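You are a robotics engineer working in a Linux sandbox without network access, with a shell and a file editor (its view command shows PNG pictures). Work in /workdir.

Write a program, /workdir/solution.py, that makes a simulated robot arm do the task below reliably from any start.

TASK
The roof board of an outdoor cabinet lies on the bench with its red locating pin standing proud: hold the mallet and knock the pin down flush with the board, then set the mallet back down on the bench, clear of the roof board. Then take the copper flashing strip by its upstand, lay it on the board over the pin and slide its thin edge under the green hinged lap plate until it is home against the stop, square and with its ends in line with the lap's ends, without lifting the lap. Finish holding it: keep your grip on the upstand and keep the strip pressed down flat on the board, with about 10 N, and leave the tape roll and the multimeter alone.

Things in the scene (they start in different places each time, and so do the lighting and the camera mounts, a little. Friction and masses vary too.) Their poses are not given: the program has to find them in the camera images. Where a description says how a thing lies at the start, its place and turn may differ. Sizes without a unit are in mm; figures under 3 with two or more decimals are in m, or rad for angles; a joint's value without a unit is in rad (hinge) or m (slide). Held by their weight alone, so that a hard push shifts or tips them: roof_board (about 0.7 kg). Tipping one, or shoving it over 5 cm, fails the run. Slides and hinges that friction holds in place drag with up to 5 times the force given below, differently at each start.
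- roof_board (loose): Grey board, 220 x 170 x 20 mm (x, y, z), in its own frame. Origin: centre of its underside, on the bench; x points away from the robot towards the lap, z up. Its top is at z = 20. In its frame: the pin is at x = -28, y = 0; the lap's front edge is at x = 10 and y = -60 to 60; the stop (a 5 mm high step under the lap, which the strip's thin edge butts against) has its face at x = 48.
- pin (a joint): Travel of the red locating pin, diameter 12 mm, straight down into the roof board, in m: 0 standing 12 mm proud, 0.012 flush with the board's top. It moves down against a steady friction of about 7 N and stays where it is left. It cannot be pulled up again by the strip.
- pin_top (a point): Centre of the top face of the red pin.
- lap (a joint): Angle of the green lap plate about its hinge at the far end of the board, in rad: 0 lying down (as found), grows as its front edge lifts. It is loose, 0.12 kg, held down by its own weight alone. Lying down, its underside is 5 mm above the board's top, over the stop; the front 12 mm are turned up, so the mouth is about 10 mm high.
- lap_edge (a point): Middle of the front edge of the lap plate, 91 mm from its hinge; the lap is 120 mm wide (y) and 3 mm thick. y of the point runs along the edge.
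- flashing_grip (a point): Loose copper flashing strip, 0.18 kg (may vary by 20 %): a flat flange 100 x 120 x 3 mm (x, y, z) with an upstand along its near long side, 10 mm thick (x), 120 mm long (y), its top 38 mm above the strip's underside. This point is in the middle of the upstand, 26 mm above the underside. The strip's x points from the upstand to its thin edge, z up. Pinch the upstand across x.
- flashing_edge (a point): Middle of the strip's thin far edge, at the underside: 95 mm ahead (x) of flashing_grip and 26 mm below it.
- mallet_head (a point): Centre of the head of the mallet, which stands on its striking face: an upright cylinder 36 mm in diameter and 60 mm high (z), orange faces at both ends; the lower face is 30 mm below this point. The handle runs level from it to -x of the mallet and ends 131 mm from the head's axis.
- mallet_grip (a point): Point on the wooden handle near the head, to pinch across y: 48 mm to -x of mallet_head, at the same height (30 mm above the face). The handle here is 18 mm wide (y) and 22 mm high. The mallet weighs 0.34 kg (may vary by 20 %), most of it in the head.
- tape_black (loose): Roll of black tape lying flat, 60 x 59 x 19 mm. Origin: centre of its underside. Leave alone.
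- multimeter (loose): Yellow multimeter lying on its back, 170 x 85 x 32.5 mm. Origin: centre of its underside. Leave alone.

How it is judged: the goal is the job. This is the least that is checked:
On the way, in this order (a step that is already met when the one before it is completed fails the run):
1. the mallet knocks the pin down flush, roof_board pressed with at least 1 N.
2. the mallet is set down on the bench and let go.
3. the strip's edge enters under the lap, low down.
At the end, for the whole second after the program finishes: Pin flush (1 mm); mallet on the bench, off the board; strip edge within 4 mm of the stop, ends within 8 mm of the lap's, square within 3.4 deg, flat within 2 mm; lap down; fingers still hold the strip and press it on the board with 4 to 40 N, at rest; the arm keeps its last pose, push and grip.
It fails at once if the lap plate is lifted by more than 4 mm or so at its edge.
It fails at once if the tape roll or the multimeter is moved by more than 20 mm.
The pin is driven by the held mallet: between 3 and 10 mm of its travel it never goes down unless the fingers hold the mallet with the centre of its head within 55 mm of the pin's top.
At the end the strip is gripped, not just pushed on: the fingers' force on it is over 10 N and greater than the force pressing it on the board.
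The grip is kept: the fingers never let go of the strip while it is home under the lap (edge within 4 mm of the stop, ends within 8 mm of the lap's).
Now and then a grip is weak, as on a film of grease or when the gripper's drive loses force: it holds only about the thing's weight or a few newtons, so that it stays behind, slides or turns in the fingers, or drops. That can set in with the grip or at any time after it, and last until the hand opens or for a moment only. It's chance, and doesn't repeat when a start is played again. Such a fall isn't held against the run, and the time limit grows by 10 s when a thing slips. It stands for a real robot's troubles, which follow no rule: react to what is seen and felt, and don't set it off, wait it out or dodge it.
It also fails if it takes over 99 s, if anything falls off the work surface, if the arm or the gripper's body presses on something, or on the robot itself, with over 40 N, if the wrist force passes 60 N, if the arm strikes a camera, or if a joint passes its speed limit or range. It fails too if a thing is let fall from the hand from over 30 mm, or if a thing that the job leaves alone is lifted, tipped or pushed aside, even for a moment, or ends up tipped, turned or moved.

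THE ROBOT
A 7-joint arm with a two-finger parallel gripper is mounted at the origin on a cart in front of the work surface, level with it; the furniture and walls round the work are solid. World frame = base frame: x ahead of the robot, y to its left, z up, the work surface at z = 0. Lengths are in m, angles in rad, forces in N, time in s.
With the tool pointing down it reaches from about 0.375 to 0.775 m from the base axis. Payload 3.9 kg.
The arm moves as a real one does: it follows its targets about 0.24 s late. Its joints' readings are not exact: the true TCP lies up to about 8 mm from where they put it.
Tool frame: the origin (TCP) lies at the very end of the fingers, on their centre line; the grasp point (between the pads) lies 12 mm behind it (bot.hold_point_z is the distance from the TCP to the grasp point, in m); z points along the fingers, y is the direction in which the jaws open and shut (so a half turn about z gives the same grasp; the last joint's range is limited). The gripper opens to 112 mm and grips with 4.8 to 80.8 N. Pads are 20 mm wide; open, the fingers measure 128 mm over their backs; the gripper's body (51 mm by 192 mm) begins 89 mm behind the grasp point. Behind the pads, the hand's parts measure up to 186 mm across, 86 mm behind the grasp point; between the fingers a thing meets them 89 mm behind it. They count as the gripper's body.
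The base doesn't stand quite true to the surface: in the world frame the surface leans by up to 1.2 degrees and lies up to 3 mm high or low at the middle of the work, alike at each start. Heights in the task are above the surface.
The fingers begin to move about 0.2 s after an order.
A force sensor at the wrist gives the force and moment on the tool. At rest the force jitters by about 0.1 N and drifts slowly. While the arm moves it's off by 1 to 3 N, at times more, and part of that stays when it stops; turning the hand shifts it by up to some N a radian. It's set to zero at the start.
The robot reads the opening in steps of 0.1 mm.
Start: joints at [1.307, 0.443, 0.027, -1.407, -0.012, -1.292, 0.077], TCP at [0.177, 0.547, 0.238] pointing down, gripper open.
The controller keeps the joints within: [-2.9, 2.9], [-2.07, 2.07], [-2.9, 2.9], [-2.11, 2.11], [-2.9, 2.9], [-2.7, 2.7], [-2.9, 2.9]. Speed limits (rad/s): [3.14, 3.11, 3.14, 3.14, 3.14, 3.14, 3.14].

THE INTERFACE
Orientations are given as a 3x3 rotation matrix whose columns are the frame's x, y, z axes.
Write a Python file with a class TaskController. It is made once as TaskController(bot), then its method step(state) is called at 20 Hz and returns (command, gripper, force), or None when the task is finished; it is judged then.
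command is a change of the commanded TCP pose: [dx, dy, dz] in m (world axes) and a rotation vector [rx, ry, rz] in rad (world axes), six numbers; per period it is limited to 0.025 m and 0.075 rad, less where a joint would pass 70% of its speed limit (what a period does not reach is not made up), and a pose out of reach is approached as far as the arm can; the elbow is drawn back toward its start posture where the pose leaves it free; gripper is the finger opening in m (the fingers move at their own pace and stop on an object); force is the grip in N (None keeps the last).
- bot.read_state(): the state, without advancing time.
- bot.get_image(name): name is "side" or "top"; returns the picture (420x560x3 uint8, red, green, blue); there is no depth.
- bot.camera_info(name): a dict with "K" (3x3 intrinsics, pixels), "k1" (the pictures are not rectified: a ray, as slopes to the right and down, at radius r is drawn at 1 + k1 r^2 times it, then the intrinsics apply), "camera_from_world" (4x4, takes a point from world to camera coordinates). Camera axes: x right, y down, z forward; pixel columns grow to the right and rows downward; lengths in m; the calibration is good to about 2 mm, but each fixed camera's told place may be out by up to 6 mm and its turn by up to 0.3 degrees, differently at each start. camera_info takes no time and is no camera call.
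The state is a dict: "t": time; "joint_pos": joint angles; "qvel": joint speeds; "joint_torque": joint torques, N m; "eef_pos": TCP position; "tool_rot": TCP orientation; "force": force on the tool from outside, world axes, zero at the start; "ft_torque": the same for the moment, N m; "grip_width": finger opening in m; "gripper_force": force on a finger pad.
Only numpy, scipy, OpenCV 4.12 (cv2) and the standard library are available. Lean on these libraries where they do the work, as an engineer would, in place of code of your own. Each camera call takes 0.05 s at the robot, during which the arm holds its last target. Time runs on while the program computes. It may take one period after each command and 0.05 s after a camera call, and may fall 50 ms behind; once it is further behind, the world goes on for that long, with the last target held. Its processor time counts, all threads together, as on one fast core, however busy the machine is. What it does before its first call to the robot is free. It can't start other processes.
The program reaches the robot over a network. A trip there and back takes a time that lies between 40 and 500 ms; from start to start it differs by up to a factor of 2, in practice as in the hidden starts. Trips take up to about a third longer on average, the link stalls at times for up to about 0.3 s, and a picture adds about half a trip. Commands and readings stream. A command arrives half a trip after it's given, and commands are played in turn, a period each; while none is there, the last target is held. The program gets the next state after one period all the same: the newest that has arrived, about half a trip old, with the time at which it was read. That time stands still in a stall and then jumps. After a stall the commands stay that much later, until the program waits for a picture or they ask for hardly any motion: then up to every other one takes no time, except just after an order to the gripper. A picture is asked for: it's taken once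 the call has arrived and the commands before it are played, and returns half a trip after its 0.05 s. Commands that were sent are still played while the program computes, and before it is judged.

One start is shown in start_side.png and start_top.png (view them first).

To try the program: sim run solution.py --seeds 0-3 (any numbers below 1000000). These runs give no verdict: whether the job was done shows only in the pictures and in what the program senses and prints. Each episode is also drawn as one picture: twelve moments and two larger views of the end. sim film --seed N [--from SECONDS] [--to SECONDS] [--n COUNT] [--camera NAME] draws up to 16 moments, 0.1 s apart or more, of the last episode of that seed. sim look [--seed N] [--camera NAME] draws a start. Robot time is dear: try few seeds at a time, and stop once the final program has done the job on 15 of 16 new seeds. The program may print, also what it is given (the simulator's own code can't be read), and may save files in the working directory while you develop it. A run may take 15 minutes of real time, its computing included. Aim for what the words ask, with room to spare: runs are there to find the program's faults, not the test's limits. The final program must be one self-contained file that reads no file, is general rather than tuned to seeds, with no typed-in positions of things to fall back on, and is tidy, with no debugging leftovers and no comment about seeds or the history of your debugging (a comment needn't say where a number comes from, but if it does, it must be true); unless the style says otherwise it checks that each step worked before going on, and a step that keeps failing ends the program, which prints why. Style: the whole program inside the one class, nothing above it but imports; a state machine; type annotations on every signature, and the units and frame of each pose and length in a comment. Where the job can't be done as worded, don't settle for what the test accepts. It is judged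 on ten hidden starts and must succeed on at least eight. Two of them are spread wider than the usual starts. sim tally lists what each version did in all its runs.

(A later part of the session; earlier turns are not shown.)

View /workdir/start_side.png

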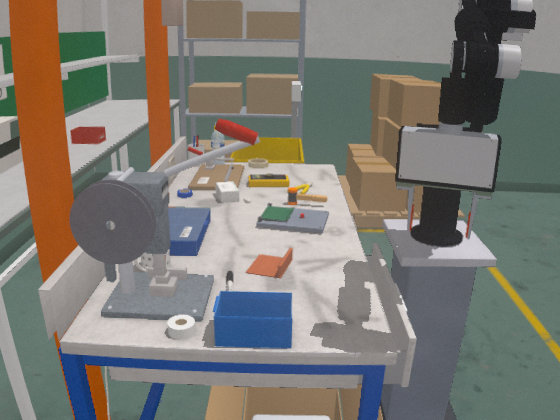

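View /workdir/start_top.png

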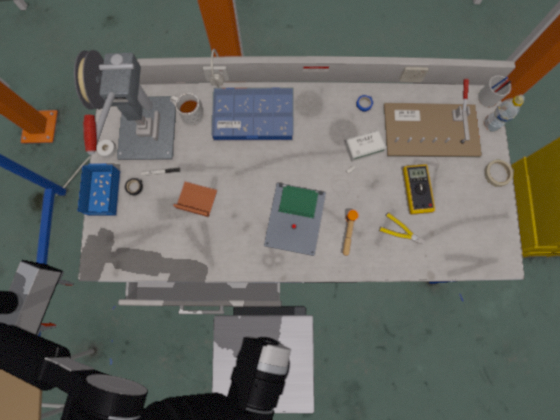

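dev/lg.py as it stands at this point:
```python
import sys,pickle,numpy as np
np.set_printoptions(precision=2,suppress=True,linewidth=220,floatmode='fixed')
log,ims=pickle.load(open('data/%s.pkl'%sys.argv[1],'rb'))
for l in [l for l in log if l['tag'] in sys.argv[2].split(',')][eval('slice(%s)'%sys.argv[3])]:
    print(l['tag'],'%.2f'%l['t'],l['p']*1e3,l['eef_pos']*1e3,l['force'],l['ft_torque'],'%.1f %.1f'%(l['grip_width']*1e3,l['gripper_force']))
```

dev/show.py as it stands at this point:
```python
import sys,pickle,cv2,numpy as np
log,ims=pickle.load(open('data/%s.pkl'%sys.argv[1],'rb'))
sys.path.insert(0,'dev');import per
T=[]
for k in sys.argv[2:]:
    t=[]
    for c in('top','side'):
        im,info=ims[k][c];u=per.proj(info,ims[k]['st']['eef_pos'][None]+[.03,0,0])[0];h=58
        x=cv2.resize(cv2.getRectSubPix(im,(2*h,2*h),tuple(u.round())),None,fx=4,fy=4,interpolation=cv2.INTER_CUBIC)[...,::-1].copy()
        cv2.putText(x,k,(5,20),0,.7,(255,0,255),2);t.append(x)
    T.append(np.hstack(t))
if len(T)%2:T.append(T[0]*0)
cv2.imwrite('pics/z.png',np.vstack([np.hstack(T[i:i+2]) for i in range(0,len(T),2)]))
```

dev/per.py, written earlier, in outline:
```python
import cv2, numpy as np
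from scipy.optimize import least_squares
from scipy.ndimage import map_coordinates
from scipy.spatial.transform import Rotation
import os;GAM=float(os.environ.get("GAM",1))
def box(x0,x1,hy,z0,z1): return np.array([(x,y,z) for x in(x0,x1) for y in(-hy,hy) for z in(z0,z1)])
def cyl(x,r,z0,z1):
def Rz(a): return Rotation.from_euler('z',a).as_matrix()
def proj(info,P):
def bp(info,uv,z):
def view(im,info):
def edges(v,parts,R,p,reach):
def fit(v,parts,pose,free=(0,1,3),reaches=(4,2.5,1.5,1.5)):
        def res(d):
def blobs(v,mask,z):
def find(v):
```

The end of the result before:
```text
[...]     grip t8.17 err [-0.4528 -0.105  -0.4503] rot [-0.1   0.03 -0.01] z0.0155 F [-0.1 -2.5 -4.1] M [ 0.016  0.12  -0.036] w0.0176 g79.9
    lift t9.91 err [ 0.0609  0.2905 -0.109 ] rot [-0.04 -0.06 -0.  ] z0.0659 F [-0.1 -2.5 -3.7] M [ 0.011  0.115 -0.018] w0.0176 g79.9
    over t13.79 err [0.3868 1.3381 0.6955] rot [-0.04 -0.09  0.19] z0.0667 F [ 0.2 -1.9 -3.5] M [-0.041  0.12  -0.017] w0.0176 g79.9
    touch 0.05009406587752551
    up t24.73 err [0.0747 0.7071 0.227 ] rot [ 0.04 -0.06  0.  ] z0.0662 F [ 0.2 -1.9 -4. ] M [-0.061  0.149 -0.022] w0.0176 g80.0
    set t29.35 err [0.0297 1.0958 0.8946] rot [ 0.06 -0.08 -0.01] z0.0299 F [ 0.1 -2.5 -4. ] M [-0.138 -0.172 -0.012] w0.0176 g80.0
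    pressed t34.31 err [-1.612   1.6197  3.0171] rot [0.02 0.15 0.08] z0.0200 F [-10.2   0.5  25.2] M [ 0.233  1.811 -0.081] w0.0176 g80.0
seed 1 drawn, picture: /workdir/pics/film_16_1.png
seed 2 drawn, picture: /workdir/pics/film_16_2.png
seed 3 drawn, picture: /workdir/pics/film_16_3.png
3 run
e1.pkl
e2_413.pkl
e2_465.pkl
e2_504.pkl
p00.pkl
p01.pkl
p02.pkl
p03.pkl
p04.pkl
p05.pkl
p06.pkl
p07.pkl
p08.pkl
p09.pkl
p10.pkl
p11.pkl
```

```bash
cd /workdir; python3 dev/lg.py e2_413 blow 0,200,1 | cut -c1-150; for n in 465 504; do python3 dev/lg.py e2_$n blow 0,200,2| cut -c1-150; done; python3 dev/lg.py e2_413 cap 0,200,4;python3 dev/lg.py e2_504 cap 0,200,4; python3 dev/show.py e2_413 above over up pressed
```

View /workdir/pics/z.png

```text
blow 16.63 [387.02  53.98  49.78] [387.18  54.14  51.47] [-6.10 -0.74 -0.04] [-0.08  0.17 -0.03] 17.6 79.6
blow 16.68 [387.02  53.98  52.47] [387.22  54.16  51.35] [-6.65 -0.91  2.01] [-0.12  0.20 -0.03] 17.6 79.6
blow 16.73 [387.02  53.98  56.14] [387.23  54.19  51.22] [-7.18 -1.12  3.98] [-0.17  0.23 -0.05] 17.6 79.6
blow 16.78 [387.02  53.98  59.80] [387.20  54.12  51.11] [-8.12 -0.11  5.48] [0.11 0.31 0.03] 17.6 79.6
blow 16.83 [387.02  53.98  62.49] [387.15  54.09  50.98] [-8.62  0.20  7.24] [0.22 0.40 0.04] 17.6 79.6
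blow 16.88 [387.02  53.98  63.47] [387.11  54.08  50.86] [-8.91  0.04  8.71] [0.22 0.39 0.04] 17.6 79.6
blow 16.91 [387.02  53.98  63.47] [387.12  54.08  50.80] [-9.00  0.09  8.64] [0.20 0.42 0.03] 17.6 79.6
blow 16.96 [387.02  53.98  63.47] [387.12  54.08  50.63] [-8.86  0.05  8.80] [0.19 0.42 0.02] 17.6 79.6
blow 17.03 [387.02  53.98  63.47] [387.12  54.05  50.53] [-8.63  0.80  8.61] [0.40 0.38 0.09] 17.6 79.6
blow 17.08 [387.02  53.98  63.47] [387.21  53.90  50.57] [-7.19  1.92  6.92] [0.67 0.04 0.13] 17.6 79.5
blow 17.13 [387.02  53.98  63.47] [387.29  53.49  50.66] [-5.70  2.00  4.88] [ 0.58 -0.27  0.12] 17.6 79.6
blow 17.15 [387.02  53.98  63.47] [387.30  53.27  50.69] [-5.11  2.18  4.06] [ 0.56 -0.24  0.11] 17.6 79.6
blow 17.20 [387.02  53.98  60.98] [386.57  52.39  51.05] [-3.84  0.19 -1.02] [ 0.08 -0.32  0.00] 17.6 79.6
blow 17.28 [387.02  53.98  54.97] [383.19  51.14  53.41] [-5.99 -1.21 -3.63] [-0.06  0.29 -0.02] 17.6 79.6
blow 17.33 [387.02  53.98  48.96] [383.61  51.19  55.69] [-5.96 -1.30 -4.09] [-0.07  0.18 -0.03] 17.6 79.6
blow 17.38 [387.02  53.98  46.47] [384.75  51.74  57.90] [-5.44 -0.72 -3.78] [-0.03  0.12 -0.03] 17.6 79.6
blow 17.43 [387.02  53.98  46.47] [385.52  52.30  59.43] [-5.49 -0.80 -3.41] [-0.03  0.11 -0.02] 17.6 79.6
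blow 17.48 [387.02  53.98  46.47] [386.12  52.98  61.00] [-4.97 -0.39 -3.12] [-0.04  0.12 -0.02] 17.6 79.6
blow 17.52 [387.02  53.98  46.47] [386.31  53.28  61.64] [-5.01 -0.47 -3.03] [-0.03  0.15 -0.01] 17.6 79.6
blow 17.55 [387.02  53.98  46.47] [386.48  53.53  62.07] [-5.32 -0.35 -3.09] [-0.04  0.16 -0.01] 17.6 79.6
blow 17.60 [387.02  53.98  46.47] [386.58  53.76  62.19] [-5.35 -0.52 -3.24] [-0.04  0.14 -0.01] 17.6 79.6
blow 17.69 [387.02  53.98  46.47] [387.65  53.96  61.74] [-5.52 -0.37 -2.28] [-0.09  0.20 -0.00] 17.6 79.6
blow 17.73 [387.02  53.98  46.47] [389.24  54.65  60.38] [-4.74  0.16 -2.45] [-0.03  0.11 -0.01] 17.6 79.6
blow 17.78 [387.02  53.98  46.47] [390.53  55.35  58.11] [-4.88 -0.19 -2.89] [-0.02  0.11 -0.02] 17.6 79.6
blow 17.83 [387.02  53.98  47.61] [390.64  55.53  55.59] [-4.86 -0.07 -3.13] [-0.03  0.09 -0.02] 17.6 79.6
blow 17.88 [387.02  53.98  50.72] [389.79  55.42  53.24] [-4.65 -0.36 -2.70] [-0.05  0.15 -0.01] 17.6 79.6
blow 17.88 [387.02  53.98  54.97] [389.79  55.42  53.24] [-4.65 -0.36 -2.70] [-0.05  0.15 -0.01] 17.6 79.6
blow 17.93 [387.02  53.98  59.22] [389.02  55.28  51.66] [-5.30 -0.37 -3.32] [-0.05  0.18 -0.01] 17.6 79.6
blow 18.04 [387.02  53.98  62.33] [388.44  55.20  49.61] [-7.91 -0.68  8.62] [-0.07  0.17 -0.01] 17.6 79.6
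blow 18.07 [387.02  53.98  63.47] [388.44  55.20  49.37] [-7.64 -0.73  9.07] [-0.11  0.15 -0.03] 17.6 79.6
blow 18.12 [387.02  53.98  63.47] [388.44  55.21  49.12] [-7.76 -1.30  8.81] [-0.15  0.16 -0.06] 17.6 79.6
blow 18.19 [387.02  53.98  63.47] [388.44  55.21  48.95] [-7.68 -1.52  8.72] [-0.20  0.13 -0.05] 17.6 79.6
blow 18.22 [387.02  53.98  63.47] [388.44  55.21  48.95] [-7.63 -1.28  8.85] [-0.18  0.15 -0.03] 17.6 79.6
blow 18.27 [387.02  53.98  63.47] [388.48  55.05  49.00] [-7.32  1.50  7.89] [0.53 0.13 0.10] 17.6 79.5
blow 18.33 [387.02  53.98  63.47] [388.56  54.59  49.13] [-3.94  1.51  3.96] [ 0.51 -0.44  0.08] 17.6 79.6
blow 18.38 [387.02  53.98  63.47] [387.30  54.15  49.66] [-3.60 -0.41 -1.76] [-0.01 -0.18 -0.02] 17.6 79.6
blow 18.43 [387.02  53.98  60.54] [384.44  53.68  51.07] [-6.16 -0.71 -3.53] [-0.05  0.28 -0.02] 17.6 79.6
blow 18.48 [387.02  53.98  53.47] [383.48  53.27  52.96] [-6.41 -0.84 -2.83] [-0.06  0.27 -0.02] 17.6 79.6
blow 18.52 [387.02  53.98  46.40] [384.13  53.24  55.58] [-5.92 -0.50 -2.39] [-0.06  0.15 -0.02] 17.6 79.6
blow 18.56 [387.02  53.98  43.47] [384.87  53.40  57.22] [-5.59 -0.97 -2.82] [-0.04  0.13 -0.02] 17.6 79.6
blow 18.61 [387.02  53.98  43.47] [385.75  53.71  59.27] [-5.05 -0.14 -2.80] [-0.04  0.12 -0.02] 17.6 79.6
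blow 18.68 [387.02  53.98  43.47] [386.33  54.04  61.12] [-5.07 -0.97 -3.02] [-0.04  0.14 -0.02] 17.6 79.6
blow 18.73 [387.02  53.98  43.47] [386.58  54.20  62.07] [-5.34 -1.10 -2.75] [-0.02  0.16 -0.03] 17.6 79.6
blow 18.78 [387.02  53.98  43.47] [386.74  54.26  62.27] [-5.07 -0.51 -3.11] [-0.02  0.10 -0.02] 17.6 79.6
blow 18.83 [387.02  53.98  43.47] [386.75  54.26  62.27] [-5.18 -0.36 -3.17] [-0.03  0.10 -0.02] 17.6 79.6
blow 18.88 [387.02  53.98  43.47] [387.36  54.25  62.01] [-6.18 -1.29 -1.72] [-0.12  0.24 -0.02] 17.6 79.6
blow 18.93 [387.02  53.98  43.47] [389.47  55.01  60.37] [-5.04 -0.47 -2.23] [-0.05  0.10 -0.02] 17.6 79.6
blow 18.98 [387.02  53.98  43.47] [391.04  55.80  57.14] [-5.09  0.13 -2.93] [ 0.00  0.07 -0.03] 17.6 79.6
blow 19.03 [387.02  53.98  44.81] [390.51  55.80  53.97] [-5.54 -0.47 -2.95] [-0.02  0.14 -0.02] 17.6 79.6
blow 19.08 [387.02  53.98  48.47] [389.37  55.58  51.17] [-5.25 -0.91 -3.61] [-0.06  0.18 -0.03] 17.6 79.6
blow 19.12 [387.02  53.98  53.47] [388.72  55.42  49.68] [-5.90 -0.48 -3.92] [ 0.01  0.19 -0.02] 17.6 79.6
blow 19.16 [387.02  53.98  58.47] [388.38  55.24  48.47] [-7.95  1.18  8.46] [0.54 0.06 0.10] 17.6 79.6
blow 19.23 [387.02  53.98  62.13] [388.53  55.09  47.42] [-7.63  1.83  8.77] [0.64 0.14 0.14] 17.6 79.6
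blow 19.27 [387.02  53.98  63.47] [388.64  54.98  46.97] [-7.45  1.95  8.67] [0.69 0.17 0.15] 17.6 79.6
blow 19.33 [387.02  53.98  63.47] [388.68  54.93  46.62] [-7.81  2.07  8.69] [0.68 0.13 0.15] 17.6 79.6
blow 19.38 [387.02  53.98  63.47] [388.69  54.92  46.49] [-7.54  2.06  8.48] [0.69 0.14 0.13] 17.6 79.6
blow 19.43 [387.02  53.98  63.47] [388.69  54.93  46.49] [-7.58  2.13  8.55] [0.67 0.13 0.13] 17.6 79.6
blow 19.48 [387.02  53.98  63.47] [388.69  54.93  46.49] [-7.42  2.33  8.42] [0.68 0.13 0.15] 17.6 79.6
blow 19.52 [387.02  53.98  63.47] [388.61  54.95  46.55] [-3.00  1.32  4.97] [ 0.51 -0.77  0.07] 17.6 79.6
blow 19.53 [387.02  53.98  63.47] [388.54  54.95  46.60] [-2.40  0.65  4.20] [ 0.34 -0.78  0.04] 17.6 79.6
blow 19.58 [387.02  53.98  60.10] [386.68  54.64  47.45] [-4.47 -0.50 -3.83] [ 0.02  0.02 -0.02] 17.6 79.6
blow 19.68 [387.02  53.98  51.97] [383.72  53.11  52.44] [-6.97 -1.30 -3.18] [-0.07  0.21 -0.02] 17.6 79.6
blow 19.74 [387.02  53.98  43.84] [384.99  53.07  55.95] [-5.44 -1.21 -2.61] [-0.06  0.11 -0.02] 17.6 79.6
blow 19.77 [387.02  53.98  40.47] [385.66  53.23  57.64] [-4.45 -1.56 -2.91] [-0.04  0.11 -0.02] 17.6 79.6
blow 19.82 [387.02  53.98  40.47] [386.26  53.53  59.61] [-4.61 -0.88 -2.63] [-0.04  0.13 -0.01] 17.6 79.6
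blow 19.88 [387.02  53.98  40.47] [386.56  53.84  61.16] [-5.10 -0.60 -2.92] [-0.05  0.13 -0.02] 17.6 79.6
blow 19.93 [387.02  53.98  40.47] [386.74  54.05  61.92] [-5.50 -0.68 -2.80] [-0.05  0.14 -0.02] 17.6 79.6
blow 19.98 [387.02  53.98  40.47] [386.85  54.17  62.07] [-5.30 -0.44 -3.13] [-0.04  0.14 -0.03] 17.6 79.6
blow 20.02 [387.02  53.98  40.47] [386.86  54.18  62.07] [-5.12 -0.48 -3.37] [-0.04  0.11 -0.03] 17.6 79.6
blow 20.07 [387.02  53.98  40.47] [387.02  54.16  61.99] [-7.50 -0.74 -2.00] [-0.03  0.33 -0.03] 17.6 79.6
blow 20.13 [387.02  53.98  40.47] [389.86  54.96  59.94] [-5.84 -0.26 -1.82] [-0.04  0.12 -0.03] 17.6 79.6
blow 20.18 [387.02  53.98  40.47] [391.29  55.62  56.75] [-4.49 -0.18 -2.27] [ 0.00  0.04 -0.02] 17.6 79.6
blow 20.24 [387.02  53.98  42.18] [390.48  55.40  52.44] [-5.12  0.15 -3.24] [-0.01  0.15 -0.03] 17.6 79.6
blow 20.28 [387.02  53.98  46.85] [389.44  54.86  49.71] [-5.90 -0.51 -3.44] [-0.09  0.20 -0.03] 17.6 79.6
blow 20.33 [387.02  53.98  53.24] [388.52  54.53  47.10] [-6.11 -0.56 -0.26] [-0.01  0.09 -0.00] 17.6 79.6
blow 20.36 [387.02  53.98  59.62] [388.22  54.47  46.21] [-8.47 -0.23  9.12] [0.08 0.06 0.03] 17.6 79.6
blow 20.41 [387.02  53.98  64.29] [388.26  54.46  45.00] [-8.03 -0.09  8.42] [0.10 0.19 0.02] 17.6 79.6
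blow 20.48 [387.02  53.98  66.00] [388.29  54.44  44.05] [-7.94  0.09  8.47] [0.17 0.22 0.03] 17.6 79.6
blow 20.52 [387.02  53.98  66.00] [388.29  54.42  43.69] [-8.12  0.29  8.72] [0.21 0.21 0.04] 17.6 79.6
blow 20.56 [387.02  53.98  66.00] [388.30  54.43  43.55] [-8.01 -0.11  8.29] [0.20 0.18 0.04] 17.6 79.6
blow 20.62 [387.02  53.98  66.00] [388.30  54.43  43.56] [-8.00  0.00  8.65] [0.20 0.20 0.03] 17.6 79.6
blow 20.67 [387.02  53.98  66.00] [388.25  54.44  43.58] [-4.89 -0.01  6.30] [ 0.16 -0.44  0.02] 17.6 79.6
blow 20.74 [387.02  53.98  66.00] [385.61  54.54  45.10] [-5.92 -0.58 -4.43] [-0.00  0.21 -0.03] 17.6 79.6
blow 20.78 [387.02  53.98  66.00] [383.62  54.08  47.55] [-6.57 -0.98 -3.64] [-0.05  0.32 -0.04] 17.6 79.6
blow 20.83 [387.02  53.98  66.00] [383.64  53.58  51.53] [-5.94 -1.41 -2.83] [-0.07  0.21 -0.02] 17.6 79.6
blow 20.88 [387.02  53.98  66.00] [384.89  53.45  55.58] [-6.07 -1.84 -2.77] [-0.05  0.12 -0.02] 17.6 79.6
blow 20.93 [387.02  53.98  66.00] [385.95  53.60  58.92] [-5.01 -1.16 -2.74] [-0.04  0.10 -0.02] 17.6 79.6
blow 20.98 [387.02  53.98  66.00] [386.50  53.85  61.35] [-5.12 -0.73 -2.77] [-0.04  0.12 -0.02] 17.6 79.6
blow 21.02 [387.02  53.98  66.00] [386.66  54.01  62.52] [-5.19 -0.64 -2.59] [-0.03  0.13 -0.02] 17.6 79.6
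blow 21.07 [387.02  53.98  66.00] [386.75  54.20  63.77] [-5.48 -0.64 -2.68] [-0.04  0.14 -0.01] 17.6 79.6
blow 21.13 [387.02  53.98  66.00] [386.81  54.33  64.81] [-5.45 -0.36 -3.16] [-0.04  0.14 -0.03] 17.6 79.6
blow 21.18 [387.02  53.98  66.00] [386.84  54.36  65.23] [-5.19 -0.46 -3.50] [-0.03  0.16 -0.03] 17.6 79.6
blow 21.22 [387.02  53.98  66.00] [386.86  54.38  65.54] [-5.28 -0.65 -3.09] [-0.05  0.16 -0.03] 17.6 79.6
blow 21.27 [387.02  53.98  66.00] [386.90  54.37  65.82] [-4.98 -0.59 -3.39] [-0.03  0.14 -0.01] 17.6 79.6
blow 21.32 [387.02  53.98  66.00] [386.93  54.36  66.01] [-5.55 -0.75 -3.01] [-0.04  0.15 -0.03] 17.6 79.6
blow 21.38 [387.02  53.98  66.00] [386.97  54.35  66.18] [-5.42 -0.79 -3.24] [-0.04  0.14 -0.03] 17.6 79.6
blow 21.44 [387.02  53.98  66.00] [387.02  54.34  66.33] [-5.49 -0.58 -3.19] [-0.05  0.15 -0.02] 17.6 79.6
blow 21.49 [387.02  53.98  66.00] [387.05  54.34  66.40] [-5.45 -0.51 -3.25] [-0.04  0.14 -0.03] 17.6 79.6
blow 17.18 [495.43  23.95  49.39] [495.61  24.26  51.22] [-3.53 -1.03  0.11] [ 0.02  0.14 -0.04] 17.7 78.8
blow 17.29 [495.43  23.95  55.81] [495.68  24.23  51.04] [-4.08 -0.56  3.22] [ 0.08  0.27 -0.03] 17.7 78.8
blow 17.37 [495.43  23.95  62.23] [495.63  24.25  50.89] [-5.09 -0.15  6.38] [ 0.13  0.37 -0.02] 17.7 78.9
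blow 17.48 [495.43  23.95  63.22] [495.58  24.26  50.66] [-5.79 -0.13  8.30] [ 0.16  0.48 -0.02] 17.7 78.9
blow 17.56 [495.43  23.95  63.22] [495.59  24.26  50.44] [-5.72 -0.16  8.64] [ 0.16  0.47 -0.02] 17.7 78.9
blow 17.68 [495.43  23.95  63.22] [495.58  24.24  50.38] [-6.01  0.06  8.11] [0.23 0.48 0.01] 17.7 78.9
blow 17.80 [495.43  23.95  60.73] [495.30  24.04  50.62] [-0.15 -0.82  1.55] [ 0.11 -0.54 -0.00] 17.7 78.8
blow 17.87 [495.43  23.95  48.71] [492.53  23.69  51.77] [-2.72 -0.94 -3.29] [-0.02  0.14 -0.04] 17.7 78.8
blow 17.99 [495.43  23.95  46.22] [492.53  23.88  56.67] [-2.65 -1.22 -2.85] [ 0.03  0.05 -0.05] 17.7 78.8
blow 18.08 [495.43  23.95  46.22] [494.21  23.98  59.82] [-2.08 -0.96 -2.56] [-0.01  0.05 -0.04] 17.7 78.8
blow 18.19 [495.43  23.95  46.22] [494.66  24.04  60.42] [-1.82 -1.21 -2.71] [-0.01  0.06 -0.04] 17.7 78.8
blow 18.29 [495.43  23.95  46.22] [498.09  24.37  59.47] [-1.64 -1.12 -2.34] [-0.04  0.01 -0.05] 17.7 78.8
blow 18.38 [495.43  23.95  47.36] [499.18  24.65  56.12] [-1.59 -1.12 -2.81] [ 0.02  0.04 -0.02] 17.7 78.8
blow 18.49 [495.43  23.95  54.72] [497.22  24.26  51.24] [-2.22 -0.83 -3.76] [ 0.01  0.09 -0.03] 17.7 78.8
blow 18.57 [495.43  23.95  62.08] [496.83  24.24  49.97] [-5.18  0.94  8.37] [0.37 0.34 0.01] 17.7 78.9
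blow 18.69 [495.43  23.95  63.22] [496.84  24.26  49.44] [-5.14  0.18  8.39] [0.28 0.33 0.01] 17.7 78.9
blow 18.77 [495.43  23.95  63.22] [496.84  24.25  49.44] [-5.21  0.36  8.40] [0.27 0.33 0.01] 17.7 78.9
blow 18.90 [495.43  23.95  63.22] [496.39  24.20  49.72] [ 0.23 -1.06  0.48] [-0.02 -0.52 -0.03] 17.7 78.8
blow 18.97 [495.43  23.95  60.29] [493.12  23.98  51.16] [-2.58 -0.76 -3.87] [-0.03  0.13 -0.04] 17.7 78.8
blow 18.97 [495.43  23.95  46.15] [493.12  23.98  51.16] [-2.58 -0.76 -3.87] [-0.03  0.13 -0.04] 17.7 78.8
blow 19.16 [495.43  23.95  43.22] [494.16  24.52  59.24] [-2.29 -0.76 -2.77] [-0.00  0.03 -0.04] 17.7 78.8
blow 19.27 [495.43  23.95  43.22] [494.88  24.72  61.76] [-2.20 -1.48 -3.16] [ 0.00  0.07 -0.05] 17.7 78.8
blow 19.38 [495.43  23.95  43.22] [495.19  24.72  62.63] [-1.82 -0.92 -3.33] [ 0.03  0.05 -0.03] 17.7 78.8
blow 19.49 [495.43  23.95  43.22] [495.95  24.62  62.57] [-3.34 -1.49 -2.74] [-0.02  0.22 -0.03] 17.7 78.8
blow 19.58 [495.43  23.95  44.56] [499.83  24.83  59.40] [-1.48 -1.00 -2.90] [ 0.03 -0.05 -0.03] 17.7 78.8
blow 19.69 [495.43  23.95  53.22] [498.06  24.29  52.27] [-2.64 -1.62 -4.02] [ 0.00  0.10 -0.02] 17.7 78.8
blow 19.77 [495.43  23.95  61.88] [496.98  23.84  49.03] [-4.40  2.30  9.26] [0.74 0.16 0.09] 17.7 78.9
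blow 19.88 [495.43  23.95  63.22] [497.04  23.87  47.36] [-5.34  1.10  8.59] [0.44 0.28 0.04] 17.7 78.9
blow 20.00 [495.43  23.95  63.22] [497.05  23.88  47.24] [-4.80  1.08  8.23] [0.45 0.27 0.04] 17.7 78.9
blow 20.07 [495.43  23.95  63.22] [496.99  23.87  47.26] [-1.36  0.90  6.20] [ 0.42 -0.48  0.04] 17.7 78.9
blow 20.18 [495.43  23.95  59.85] [492.57  23.55  49.73] [-3.47 -0.76 -3.94] [-0.03  0.23 -0.04] 17.7 78.8
blow 20.27 [495.43  23.95  43.59] [492.68  23.82  54.66] [-2.11 -0.84 -3.38] [ 0.01  0.08 -0.03] 17.7 78.8
blow 20.36 [495.43  23.95  40.22] [494.21  24.18  58.62] [-2.19 -1.38 -3.05] [ 0.00  0.03 -0.03] 17.7 78.8
blow 20.48 [495.43  23.95  40.22] [494.96  24.40  61.65] [-2.18 -0.74 -2.99] [ 0.00  0.08 -0.03] 17.7 78.8
blow 20.59 [495.43  23.95  40.22] [495.15  24.44  61.94] [-2.73 -1.26 -2.93] [-0.00  0.15 -0.02] 17.7 78.8
blow 20.70 [495.43  23.95  40.22] [499.57  24.70  58.95] [-0.63  0.17 -2.78] [ 0.03 -0.07 -0.03] 17.7 78.8
blow 20.78 [495.43  23.95  41.95] [498.90  24.30  52.70] [-2.03 -0.61 -3.57] [ 0.00  0.08 -0.04] 17.7 78.8
blow 20.88 [495.43  23.95  53.11] [496.98  24.17  47.12] [-5.65  0.34  8.86] [0.33 0.34 0.01] 17.7 78.9
blow 20.98 [495.43  23.95  64.27] [496.97  24.18  44.84] [-4.76  0.14  8.73] [0.24 0.27 0.01] 17.7 78.9
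blow 21.08 [495.43  23.95  66.00] [497.00  24.16  43.87] [-4.83  0.59  8.49] [0.25 0.29 0.01] 17.7 78.9
blow 21.18 [495.43  23.95  66.00] [496.99  24.16  43.78] [-4.99  0.40  8.44] [ 0.24  0.29 -0.00] 17.7 78.9
blow 21.27 [495.43  23.95  66.00] [496.50  24.11  44.12] [-0.10 -0.12 -0.45] [-0.01 -0.48 -0.03] 17.7 78.8
blow 21.38 [495.43  23.95  66.00] [491.66  23.91  48.62] [-3.59 -0.51 -3.90] [ 0.01  0.23 -0.03] 17.7 78.8
blow 21.48 [495.43  23.95  66.00] [493.73  24.36  57.07] [-2.22 -1.07 -2.74] [ 0.00  0.02 -0.04] 17.7 78.8
blow 21.59 [495.43  23.95  66.00] [495.07  24.50  62.37] [-2.59 -1.57 -2.85] [ 0.01  0.07 -0.04] 17.7 78.8
blow 21.68 [495.43  23.95  66.00] [495.24  24.54  64.36] [-2.69 -1.12 -2.65] [-0.01  0.07 -0.04] 17.7 78.8
blow 21.79 [495.43  23.95  66.00] [495.33  24.53  65.40] [-2.40 -1.14 -3.19] [ 0.01  0.08 -0.03] 17.7 78.8
blow 21.88 [495.43  23.95  66.00] [495.40  24.52  65.81] [-1.93 -1.54 -3.01] [ 0.00  0.06 -0.04] 17.7 78.8
blow 22.00 [495.43  23.95  66.00] [495.49  24.51  66.16] [-2.12 -1.33 -3.23] [ 0.01  0.07 -0.04] 17.7 78.8
blow 19.82 [ 447.22 -121.15   47.82] [ 447.32 -120.86   50.09] [-0.53 -1.69 -0.16] [0.05 0.18 0.03] 17.6 79.9
blow 19.92 [ 447.22 -121.15   54.45] [ 447.26 -120.89   49.91] [-1.87 -1.28  3.41] [0.17 0.31 0.04] 17.6 79.9
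blow 20.01 [ 447.22 -121.15   61.07] [ 447.35 -121.08   49.66] [-2.17 -0.90  5.61] [0.19 0.33 0.04] 17.6 80.0
blow 20.12 [ 447.22 -121.15   62.09] [ 447.31 -121.11   49.37] [-3.12 -1.20  7.83] [0.18 0.43 0.05] 17.6 80.0
blow 20.23 [ 447.22 -121.15   62.09] [ 447.33 -121.13   49.02] [-3.12 -0.84  8.05] [0.22 0.41 0.06] 17.6 80.0
blow 20.32 [ 447.22 -121.15   62.09] [ 447.32 -121.07   48.67] [-3.10 -1.73  7.88] [0.03 0.42 0.02] 17.6 80.0
blow 20.32 [ 447.22 -121.15   59.60] [ 447.32 -121.07   48.67] [-3.10 -1.73  7.88] [0.03 0.42 0.02] 17.6 80.0
blow 20.43 [ 447.22 -121.15   47.58] [ 447.31 -121.09   48.69] [-2.26 -1.02  6.77] [0.21 0.19 0.04] 17.6 80.0
blow 20.59 [ 447.22 -121.15   45.09] [ 444.13 -120.10   50.13] [-0.01 -1.38 -4.42] [-0.02  0.21 -0.01] 17.6 80.0
blow 20.69 [ 447.22 -121.15   45.09] [ 443.82 -119.81   54.34] [-0.45 -2.45 -4.06] [-0.06  0.13  0.00] 17.6 80.0
blow 20.82 [ 447.22 -121.15   45.09] [ 446.20 -120.08   59.23] [ 0.31 -1.89 -3.84] [-0.05  0.11 -0.03] 17.6 80.0
blow 20.91 [ 447.22 -121.15   45.09] [ 446.69 -120.16   60.17] [ 0.97 -2.03 -3.64] [-0.08  0.06 -0.01] 17.6 80.0
blow 21.02 [ 447.22 -121.15   46.23] [ 448.69 -120.65   59.73] [-0.32 -1.22 -3.76] [-0.04  0.15 -0.02] 17.6 80.0
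blow 21.11 [ 447.22 -121.15   53.59] [ 451.21 -121.43   56.82] [ 0.82 -1.94 -3.49] [-0.08  0.04 -0.03] 17.6 80.0
blow 21.21 [ 447.22 -121.15   60.96] [ 449.55 -121.41   51.97] [ 1.06 -1.81 -4.35] [-0.04  0.16 -0.02] 17.6 80.0
blow 21.32 [ 447.22 -121.15   62.09] [ 448.26 -121.38   48.79] [-1.57 -1.62  4.96] [0.06 0.18 0.02] 17.6 80.0
blow 21.40 [ 447.22 -121.15   62.09] [ 448.13 -121.46   48.18] [-2.98 -3.44  8.28] [-0.27  0.40 -0.05] 17.6 80.0
blow 21.52 [ 447.22 -121.15   62.09] [ 448.14 -121.47   48.01] [-2.62 -3.25  7.65] [-0.24  0.38 -0.04] 17.6 80.0
blow 21.62 [ 447.22 -121.15   59.17] [ 448.14 -121.46   48.01] [-2.69 -3.37  7.63] [-0.24  0.35 -0.05] 17.6 80.0
blow 21.72 [ 447.22 -121.15   45.02] [ 446.33 -120.91   48.85] [ 1.10 -2.23 -3.33] [-0.09  0.07 -0.01] 17.6 80.0
blow 21.82 [ 447.22 -121.15   42.09] [ 443.80 -120.01   53.07] [-0.20 -2.47 -3.64] [-0.03  0.17 -0.02] 17.6 80.0
blow 21.93 [ 447.22 -121.15   42.09] [ 445.87 -120.14   57.56] [ 0.41 -1.45 -3.47] [-0.05  0.08 -0.02] 17.6 80.0
blow 22.02 [ 447.22 -121.15   42.09] [ 446.74 -120.16   60.12] [ 0.26 -1.74 -4.03] [-0.04  0.12 -0.01] 17.6 80.0
blow 22.11 [ 447.22 -121.15   42.09] [ 447.00 -120.18   60.71] [ 0.93 -2.14 -4.25] [-0.06  0.10 -0.01] 17.6 80.0
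blow 22.19 [ 447.22 -121.15   43.43] [ 447.94 -120.42   60.58] [-0.38 -1.63 -2.72] [-0.03  0.20 -0.03] 17.6 80.0
blow 22.27 [ 447.22 -121.15   52.09] [ 451.49 -121.42   57.65] [ 1.09 -1.92 -2.91] [-0.06 -0.00 -0.02] 17.6 80.0
blow 22.43 [ 447.22 -121.15   60.75] [ 448.98 -121.50   48.77] [ 0.13 -1.96 -3.84] [-0.06  0.17 -0.02] 17.6 80.0
blow 22.49 [ 447.22 -121.15   62.09] [ 448.73 -121.61   46.99] [-2.41 -1.38  8.48] [0.17 0.18 0.04] 17.6 80.0
blow 22.59 [ 447.22 -121.15   62.09] [ 448.75 -121.68   45.81] [-1.63 -1.02  8.32] [0.30 0.10 0.05] 17.6 80.0
blow 22.71 [ 447.22 -121.15   62.09] [ 448.76 -121.70   45.46] [-1.68 -0.66  8.00] [0.34 0.07 0.05] 17.6 80.0
blow 22.82 [ 447.22 -121.15   58.73] [ 448.70 -121.67   45.48] [ 1.40 -1.30  6.12] [ 0.22 -0.61  0.00] 17.6 80.0
blow 22.87 [ 447.22 -121.15   42.46] [ 448.06 -121.53   45.85] [ 2.38 -2.51 -0.96] [-0.15 -0.46 -0.04] 17.6 80.0
blow 22.93 [ 447.22 -121.15   39.09] [ 444.90 -120.69   47.29] [ 0.12 -1.99 -3.16] [-0.07  0.19 -0.01] 17.6 80.0
blow 23.11 [ 447.22 -121.15   39.09] [ 446.03 -120.34   56.78] [ 0.22 -1.39 -3.73] [-0.03  0.09 -0.03] 17.6 80.0
blow 23.21 [ 447.22 -121.15   39.09] [ 446.63 -120.98   59.89] [ 0.59 -1.84 -3.32] [-0.05  0.12 -0.02] 17.6 80.0
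blow 23.32 [ 447.22 -121.15   39.09] [ 446.78 -121.21   60.81] [ 0.03 -1.65 -4.14] [-0.03  0.21 -0.01] 17.6 80.0
blow 23.39 [ 447.22 -121.15   40.90] [ 447.78 -121.47   60.61] [ 0.26 -1.71 -2.27] [-0.03  0.22 -0.01] 17.6 80.0
blow 23.49 [ 447.22 -121.15   52.55] [ 451.49 -122.66   55.75] [ 1.55 -2.15 -3.41] [-0.08 -0.01 -0.02] 17.6 80.0
blow 23.62 [ 447.22 -121.15   64.20] [ 448.55 -122.36   46.52] [ 0.87 -1.49 -4.25] [-0.03  0.17 -0.00] 17.6 80.0
blow 23.73 [ 447.22 -121.15   66.00] [ 448.23 -122.42   43.80] [-2.04 -1.43  7.87] [0.13 0.17 0.02] 17.6 80.0
blow 23.83 [ 447.22 -121.15   66.00] [ 448.24 -122.39   42.74] [-2.05 -1.92  7.77] [-0.04  0.19 -0.01] 17.6 80.0
blow 23.92 [ 447.22 -121.15   66.00] [ 448.25 -122.38   42.72] [-2.14 -2.02  7.95] [-0.04  0.19 -0.01] 17.6 80.0
blow 24.02 [ 447.22 -121.15   66.00] [ 446.10 -121.74   43.87] [ 1.94 -0.84 -4.70] [-0.05  0.08 -0.02] 17.6 80.0
blow 24.12 [ 447.22 -121.15   66.00] [ 443.28 -120.46   50.39] [-0.41 -1.08 -4.03] [-0.04  0.20 -0.00] 17.6 80.0
blow 24.22 [ 447.22 -121.15   66.00] [ 445.90 -119.97   57.64] [ 1.10 -1.76 -3.34] [-0.07  0.06 -0.01] 17.6 80.0
blow 24.32 [ 447.22 -121.15   66.00] [ 447.17 -119.45   62.59] [ 0.60 -1.68 -3.80] [-0.04  0.12 -0.02] 17.6 80.0
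blow 24.43 [ 447.22 -121.15   66.00] [ 447.34 -119.32   64.53] [ 0.11 -1.86 -3.50] [-0.05  0.12 -0.02] 17.6 80.0
blow 24.52 [ 447.22 -121.15   66.00] [ 447.43 -119.53   65.42] [ 0.47 -1.93 -3.78] [-0.07  0.12 -0.02] 17.6 80.0
blow 24.62 [ 447.22 -121.15   66.00] [ 447.44 -119.81   65.86] [ 0.65 -1.70 -3.63] [-0.05  0.12 -0.01] 17.6 80.0
cap 25.21 [369.19 271.49  28.85] [369.78 272.33  28.93] [-3.65 -0.65 -2.24] [ 0.05 -0.16 -0.01] 17.6 79.6
cap 25.44 [369.19 271.49  28.25] [369.46 271.94  28.12] [-3.44 -0.46 -0.97] [ 0.12 -0.28 -0.00] 17.6 79.6
cap 25.61 [369.19 271.49  27.65] [368.61 271.35  28.90] [-3.61 -0.44 -2.39] [ 0.06 -0.14 -0.02] 17.6 79.6
cap 25.78 [369.19 271.49  27.05] [368.84 271.52  29.29] [-3.64 -0.50 -2.46] [ 0.05 -0.16  0.01] 17.6 79.6
cap 26.03 [369.19 271.49  26.45] [369.18 271.73  28.75] [-3.70 -0.70 -2.35] [ 0.04 -0.15  0.01] 17.6 79.6
cap 26.23 [369.19 271.49  25.85] [369.27 271.77  28.16] [-3.49 -0.92 -2.33] [ 0.05 -0.14  0.01] 17.6 79.6
cap 26.44 [369.19 271.49  25.25] [369.25 271.77  27.74] [-4.73 -1.03  1.09] [-0.02  0.04  0.00] 17.6 79.6
cap 26.62 [369.19 271.49  24.65] [369.11 271.71  27.39] [-5.99 -1.32  4.94] [-0.08  0.30  0.00] 17.6 79.6
cap 26.80 [369.19 271.49  24.05] [369.23 271.75  27.03] [-7.01 -1.79  8.75] [-0.10  0.39  0.01] 17.6 79.6
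cap 27.02 [369.19 271.49  23.45] [369.08 271.69  26.73] [-7.86 -1.74 12.31] [-0.15  0.57 -0.01] 17.6 79.6
cap 27.23 [369.19 271.49  22.85] [368.95 271.63  26.47] [-8.70 -2.26 15.26] [-0.20  0.73 -0.01] 17.6 79.6
cap 27.43 [369.19 271.49  22.25] [368.82 271.59  26.21] [-9.64 -2.32 18.57] [-0.23  0.90 -0.02] 17.6 79.6
cap 27.63 [369.19 271.49  21.65] [369.14 271.40  25.94] [-9.91 -2.95 21.78] [-0.39  0.84 -0.03] 17.6 80.0
cap 27.84 [369.19 271.49  21.05] [368.97 271.10  25.47] [-10.35  -3.62  21.90] [-0.58  0.95 -0.03] 17.6 80.0
cap 28.01 [369.19 271.49  20.45] [368.85 271.05  25.05] [-10.75  -3.64  24.21] [-0.57  1.02 -0.04] 17.6 80.0
cap 28.22 [369.19 271.49  19.85] [368.81 271.05  24.51] [-10.93  -3.40  24.14] [-0.58  1.04 -0.03] 17.6 80.0
cap 28.43 [369.19 271.49  19.25] [368.79 271.08  23.97] [-11.16  -4.03  23.69] [-0.58  1.06 -0.04] 17.6 80.0
cap 28.64 [369.19 271.49  18.65] [368.80 271.14  23.47] [-10.82  -4.20  23.02] [-0.59  1.08 -0.03] 17.6 80.0
cap 28.84 [369.19 271.49  18.05] [369.27 271.46  23.06] [-10.43  -3.57  23.37] [-0.49  0.91 -0.04] 17.6 80.0
cap 29.04 [369.19 271.49  17.45] [369.23 271.48  22.64] [-10.34  -3.50  22.03] [-0.52  0.95 -0.02] 17.6 80.0
cap 29.21 [369.19 271.49  17.00] [369.18 271.48  22.30] [-10.66  -3.46  22.39] [-0.54  1.00 -0.03] 17.6 80.0
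cap 29.43 [369.19 271.49  17.00] [369.12 271.49  21.94] [-11.45  -3.71  23.92] [-0.56  1.10 -0.03] 17.6 80.0
cap 29.63 [369.19 271.49  17.00] [369.68 271.85  21.57] [-10.18  -3.43  23.14] [-0.46  0.90 -0.03] 17.6 80.0
cap 29.82 [369.19 271.49  17.00] [369.63 271.84  21.32] [-10.53  -3.45  22.95] [-0.48  0.92 -0.03] 17.6 80.0
cap 30.03 [369.19 271.49  17.00] [369.60 271.84  21.09] [-10.58  -3.13  22.32] [-0.46  0.89 -0.02] 17.6 80.0
cap 29.35 [460.85 209.52  28.85] [460.88 210.62  29.89] [ 0.06 -2.50 -4.03] [-0.14 -0.17 -0.01] 17.6 80.0
cap 29.56 [460.85 209.52  28.25] [460.95 210.96  29.75] [ 0.17 -2.33 -4.07] [-0.12 -0.17  0.01] 17.6 80.0
cap 29.73 [460.85 209.52  27.65] [461.34 210.45  29.66] [ 0.05 -2.20 -3.79] [-0.12 -0.17 -0.01] 17.6 80.0
cap 29.96 [460.85 209.52  27.05] [461.61 210.31  29.54] [-0.04 -2.39 -3.76] [-0.14 -0.17  0.00] 17.6 80.0
cap 30.14 [460.85 209.52  26.45] [461.48 210.20  29.33] [ 0.30 -2.27 -3.76] [-0.12 -0.19 -0.01] 17.6 80.0
cap 30.36 [460.85 209.52  25.85] [460.64 209.78  28.49] [ 0.08 -2.70 -3.88] [-0.12 -0.17 -0.01] 17.6 80.0
cap 30.52 [460.85 209.52  25.25] [460.88 209.84  28.07] [ 0.10 -2.47 -4.24] [-0.12 -0.18 -0.02] 17.6 80.0
cap 30.75 [460.85 209.52  24.65] [461.09 209.90  27.62] [ 0.19 -2.41 -3.96] [-0.12 -0.16 -0.00] 17.6 80.0
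cap 30.95 [460.85 209.52  24.05] [461.26 209.96  27.28] [ 0.10 -2.19 -3.92] [-0.12 -0.17 -0.02] 17.6 80.0
cap 31.13 [460.85 209.52  23.45] [461.30 209.98  26.74] [ 0.20 -2.40 -3.44] [-0.11 -0.18 -0.01] 17.6 80.0
cap 31.35 [460.85 209.52  22.85] [460.97 209.84  25.44] [-0.09 -2.49 -4.17] [-0.13 -0.17 -0.01] 17.6 80.0
cap 31.53 [460.85 209.52  22.25] [460.95 209.86  24.94] [-0.48 -2.06 -2.04] [-0.11 -0.09 -0.02] 17.6 80.0
cap 31.72 [460.85 209.52  21.65] [460.89 209.93  24.67] [-1.49 -2.29  1.06] [-0.11  0.11 -0.03] 17.6 80.0
cap 31.95 [460.85 209.52  21.05] [460.74 210.01  24.26] [-3.04 -1.79  7.03] [-0.09  0.45 -0.04] 17.6 80.0
cap 32.06 [460.85 209.52  20.45] [460.69 210.05  24.12] [-3.88 -1.59  8.73] [-0.10  0.56 -0.04] 17.6 80.0
cap 32.36 [460.85 209.52  19.85] [460.45 210.17  23.61] [-5.39 -1.52 12.63] [-0.09  0.81 -0.04] 17.6 80.0
cap 32.56 [460.85 209.52  19.25] [460.31 210.27  23.30] [-6.07 -1.42 15.73] [-0.06  0.97 -0.05] 17.6 80.0
cap 32.69 [460.85 209.52  18.65] [460.22 210.33  23.06] [-6.58 -1.37 17.53] [-0.06  1.10 -0.07] 17.6 80.0
cap 32.95 [460.85 209.52  18.05] [460.06 210.54  22.62] [-7.48 -1.47 20.68] [-0.10  1.23 -0.07] 17.6 80.0
cap 33.16 [460.85 209.52  17.45] [459.91 210.62  22.29] [-8.58 -0.93 23.73] [-0.00  1.47 -0.07] 17.6 80.0
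cap 33.36 [460.85 209.52  17.00] [459.79 210.73  21.98] [-9.31 -0.94 26.72] [-0.03  1.63 -0.06] 17.6 80.0
cap 33.56 [460.85 209.52  17.00] [459.50 210.93  21.31] [-9.82 -0.52 25.97] [ 0.10  1.67 -0.06] 17.6 80.0
cap 33.69 [460.85 209.52  17.00] [459.36 211.04  20.90] [-9.85  0.36 24.46] [ 0.15  1.75 -0.07] 17.6 80.0
cap 33.96 [460.85 209.52  17.00] [459.24 211.12  20.17] [-10.23   0.44  25.31] [ 0.24  1.79 -0.07] 17.6 80.0
cap 34.09 [460.85 209.52  17.00] [459.22 211.14  20.11] [-10.70   0.30  26.08] [ 0.23  1.81 -0.07] 17.6 80.0
```

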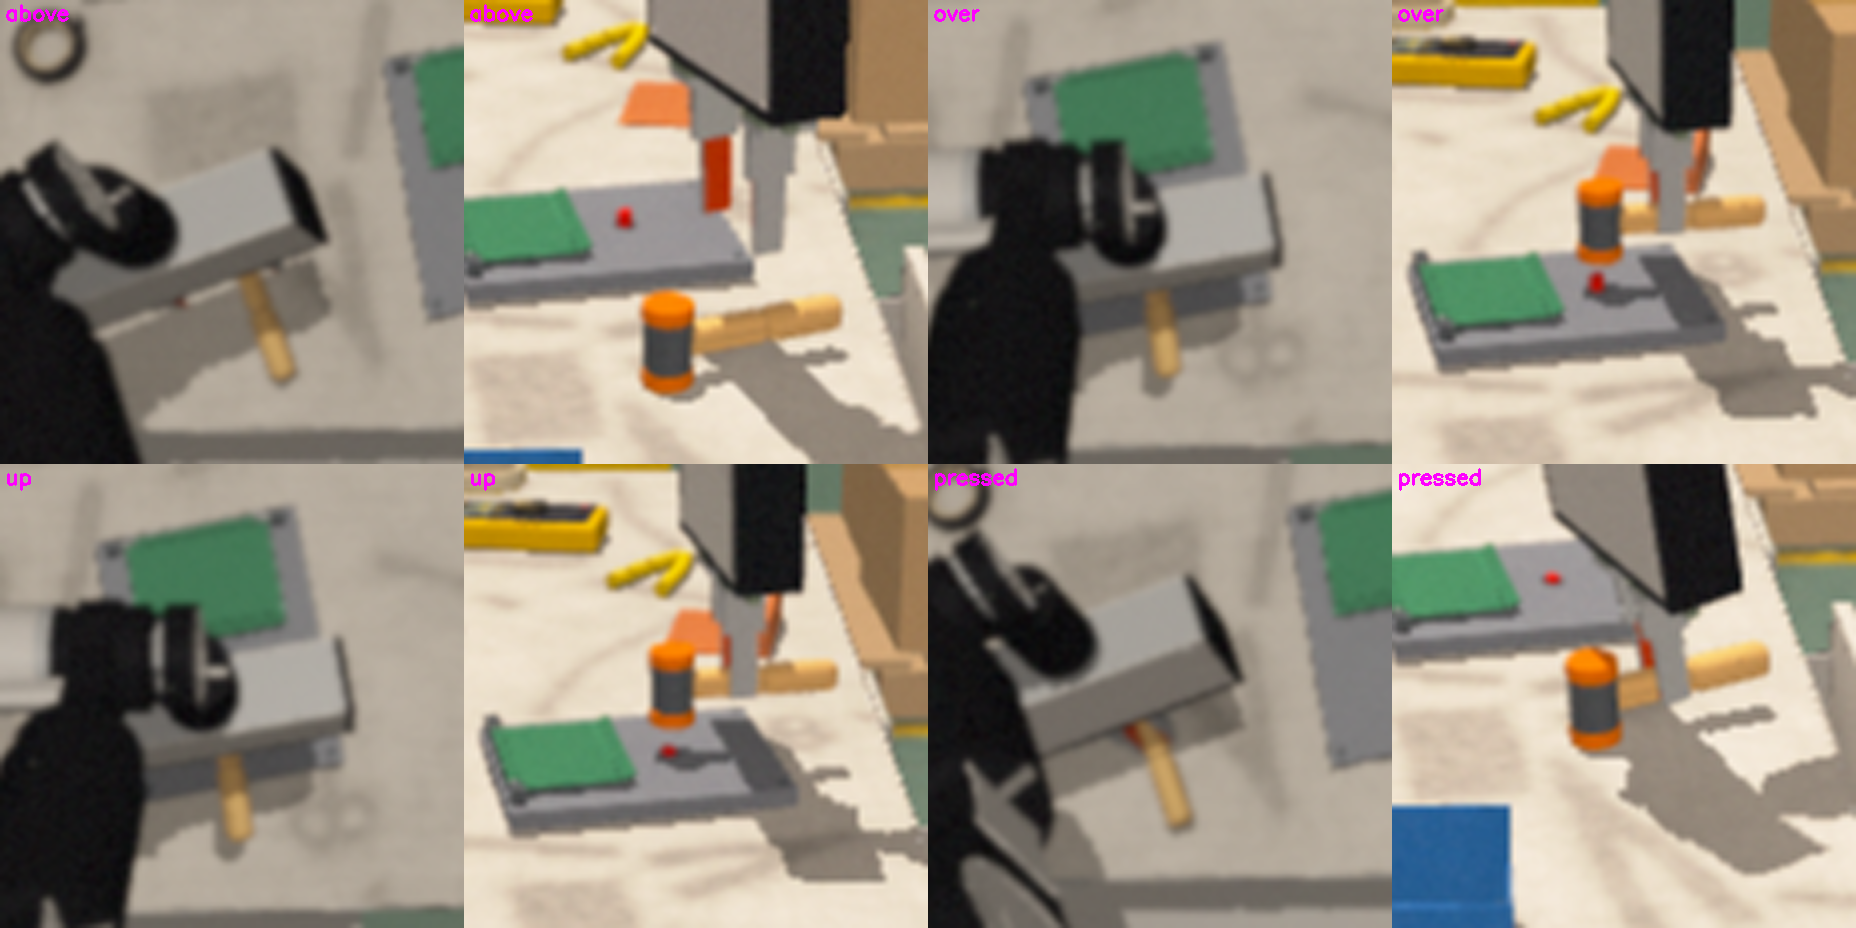

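```bash
cd /workdir; cat > dev/a.py <<'E'
import sys,pickle,numpy as np,cv2
sys.path.insert(0,'dev');import per
np.set_printoptions(precision=3,suppress=True,linewidth=200)
for n in('e2_413','e2_465','e2_504'):
    log,ims=pickle.load(open('data/%s.pkl'%n,'rb'))
    pr=[l for l in log if l['tag']=='press'][:30];F0=np.mean([l['force'] for l in pr],0);M0=np.mean([l['ft_torque'] for l in pr],0)
    c=[l for l in log if l['tag']=='blow' and l['force'][2]-F0[2]>5]
    A=np.vstack([-np.cross(np.eye(3),l['force']-F0) for l in c]);b=np.concatenate([l['ft_torque']-M0 for l in c])
    print(n,'contact from sensor',np.linalg.lstsq(A,b,rcond=None)[0])
    for k in ims: st=ims[k]['st'];print('  ',k,np.hypot(*st['eef_pos'][:2]).round(3),st['eef_pos'][2].round(3),st['joint_pos'])
d=pickle.load(open('data/p00.pkl','rb'))
def tri(a,b):
    r=[]
    for c,u in(('top',a),('side',b)):
        i=d[c+'_info'];n=cv2.undistortPoints(np.array([[u]],float),i['K'],np.array([i['k1'],0,0,0]));r+=[i['camera_from_world'][:3],n.reshape(2,1)]
    X=cv2.triangulatePoints(r[0],r[2],r[1],r[3]);return (X[:3]/X[3]).T
print(tri((90,150),(256,138)),tri((90,116),(218,127)))
E
python3 dev/a.py
```

```text
e2_413 contact from sensor [ 0.051  0.008 -0.233]
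   0 0.575 0.238 [ 1.307  0.444  0.027 -1.408 -0.012 -1.292  0.077]
   above 0.458 0.101 [ 0.911  0.43  -0.25  -1.877  0.14  -0.85   0.226]
   lift 0.458 0.067 [ 0.87   0.472 -0.197 -1.918  0.127 -0.762  0.234]
   over 0.391 0.067 [ 0.5    0.398 -0.32  -2.072  0.191 -0.698 -0.124]
   up 0.391 0.066 [ 0.55   0.421 -0.387 -2.057  0.24  -0.705 -0.17 ]
   pressed 0.459 0.021 [ 0.704  0.606 -0.035 -1.818  0.091 -0.879  0.241]
e2_465 contact from sensor [ 0.038 -0.006 -0.229]
   0 0.575 0.238 [ 1.307  0.444  0.027 -1.408 -0.012 -1.292  0.077]
   above 0.472 0.098 [ 0.79   0.482 -0.316 -1.82   0.187 -0.874  0.837]
   lift 0.473 0.067 [ 0.694  0.493 -0.185 -1.879  0.12  -0.78   0.895]
   over 0.496 0.067 [ 0.196  0.506 -0.092 -1.837  0.062 -0.801  0.233]
   up 0.496 0.066 [ 0.174  0.5   -0.062 -1.843  0.042 -0.799  0.249]
   pressed 0.473 0.02 [ 0.443  0.591  0.017 -1.829  0.171 -0.834  0.784]
e2_504 contact from sensor [ 0.044  0.006 -0.228]
   0 0.575 0.238 [ 1.307  0.444  0.027 -1.408 -0.012 -1.292  0.077]
   above 0.507 0.1 [ 0.726  0.533 -0.308 -1.726  0.196 -0.913  0.761]
   lift 0.506 0.066 [ 0.585  0.528 -0.11  -1.802  0.075 -0.815  0.863]
   over 0.463 0.067 [-0.134  0.445 -0.056 -1.938  0.035 -0.758 -0.249]
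   up 0.463 0.066 [-0.115  0.452 -0.085 -1.931  0.055 -0.76  -0.266]
   pressed 0.505 0.02 [ 0.393  0.64   0.036 -1.729  0.138 -0.893  0.754]
[[0.561 0.431 0.402]] [[0.641 0.428 0.429]]
```

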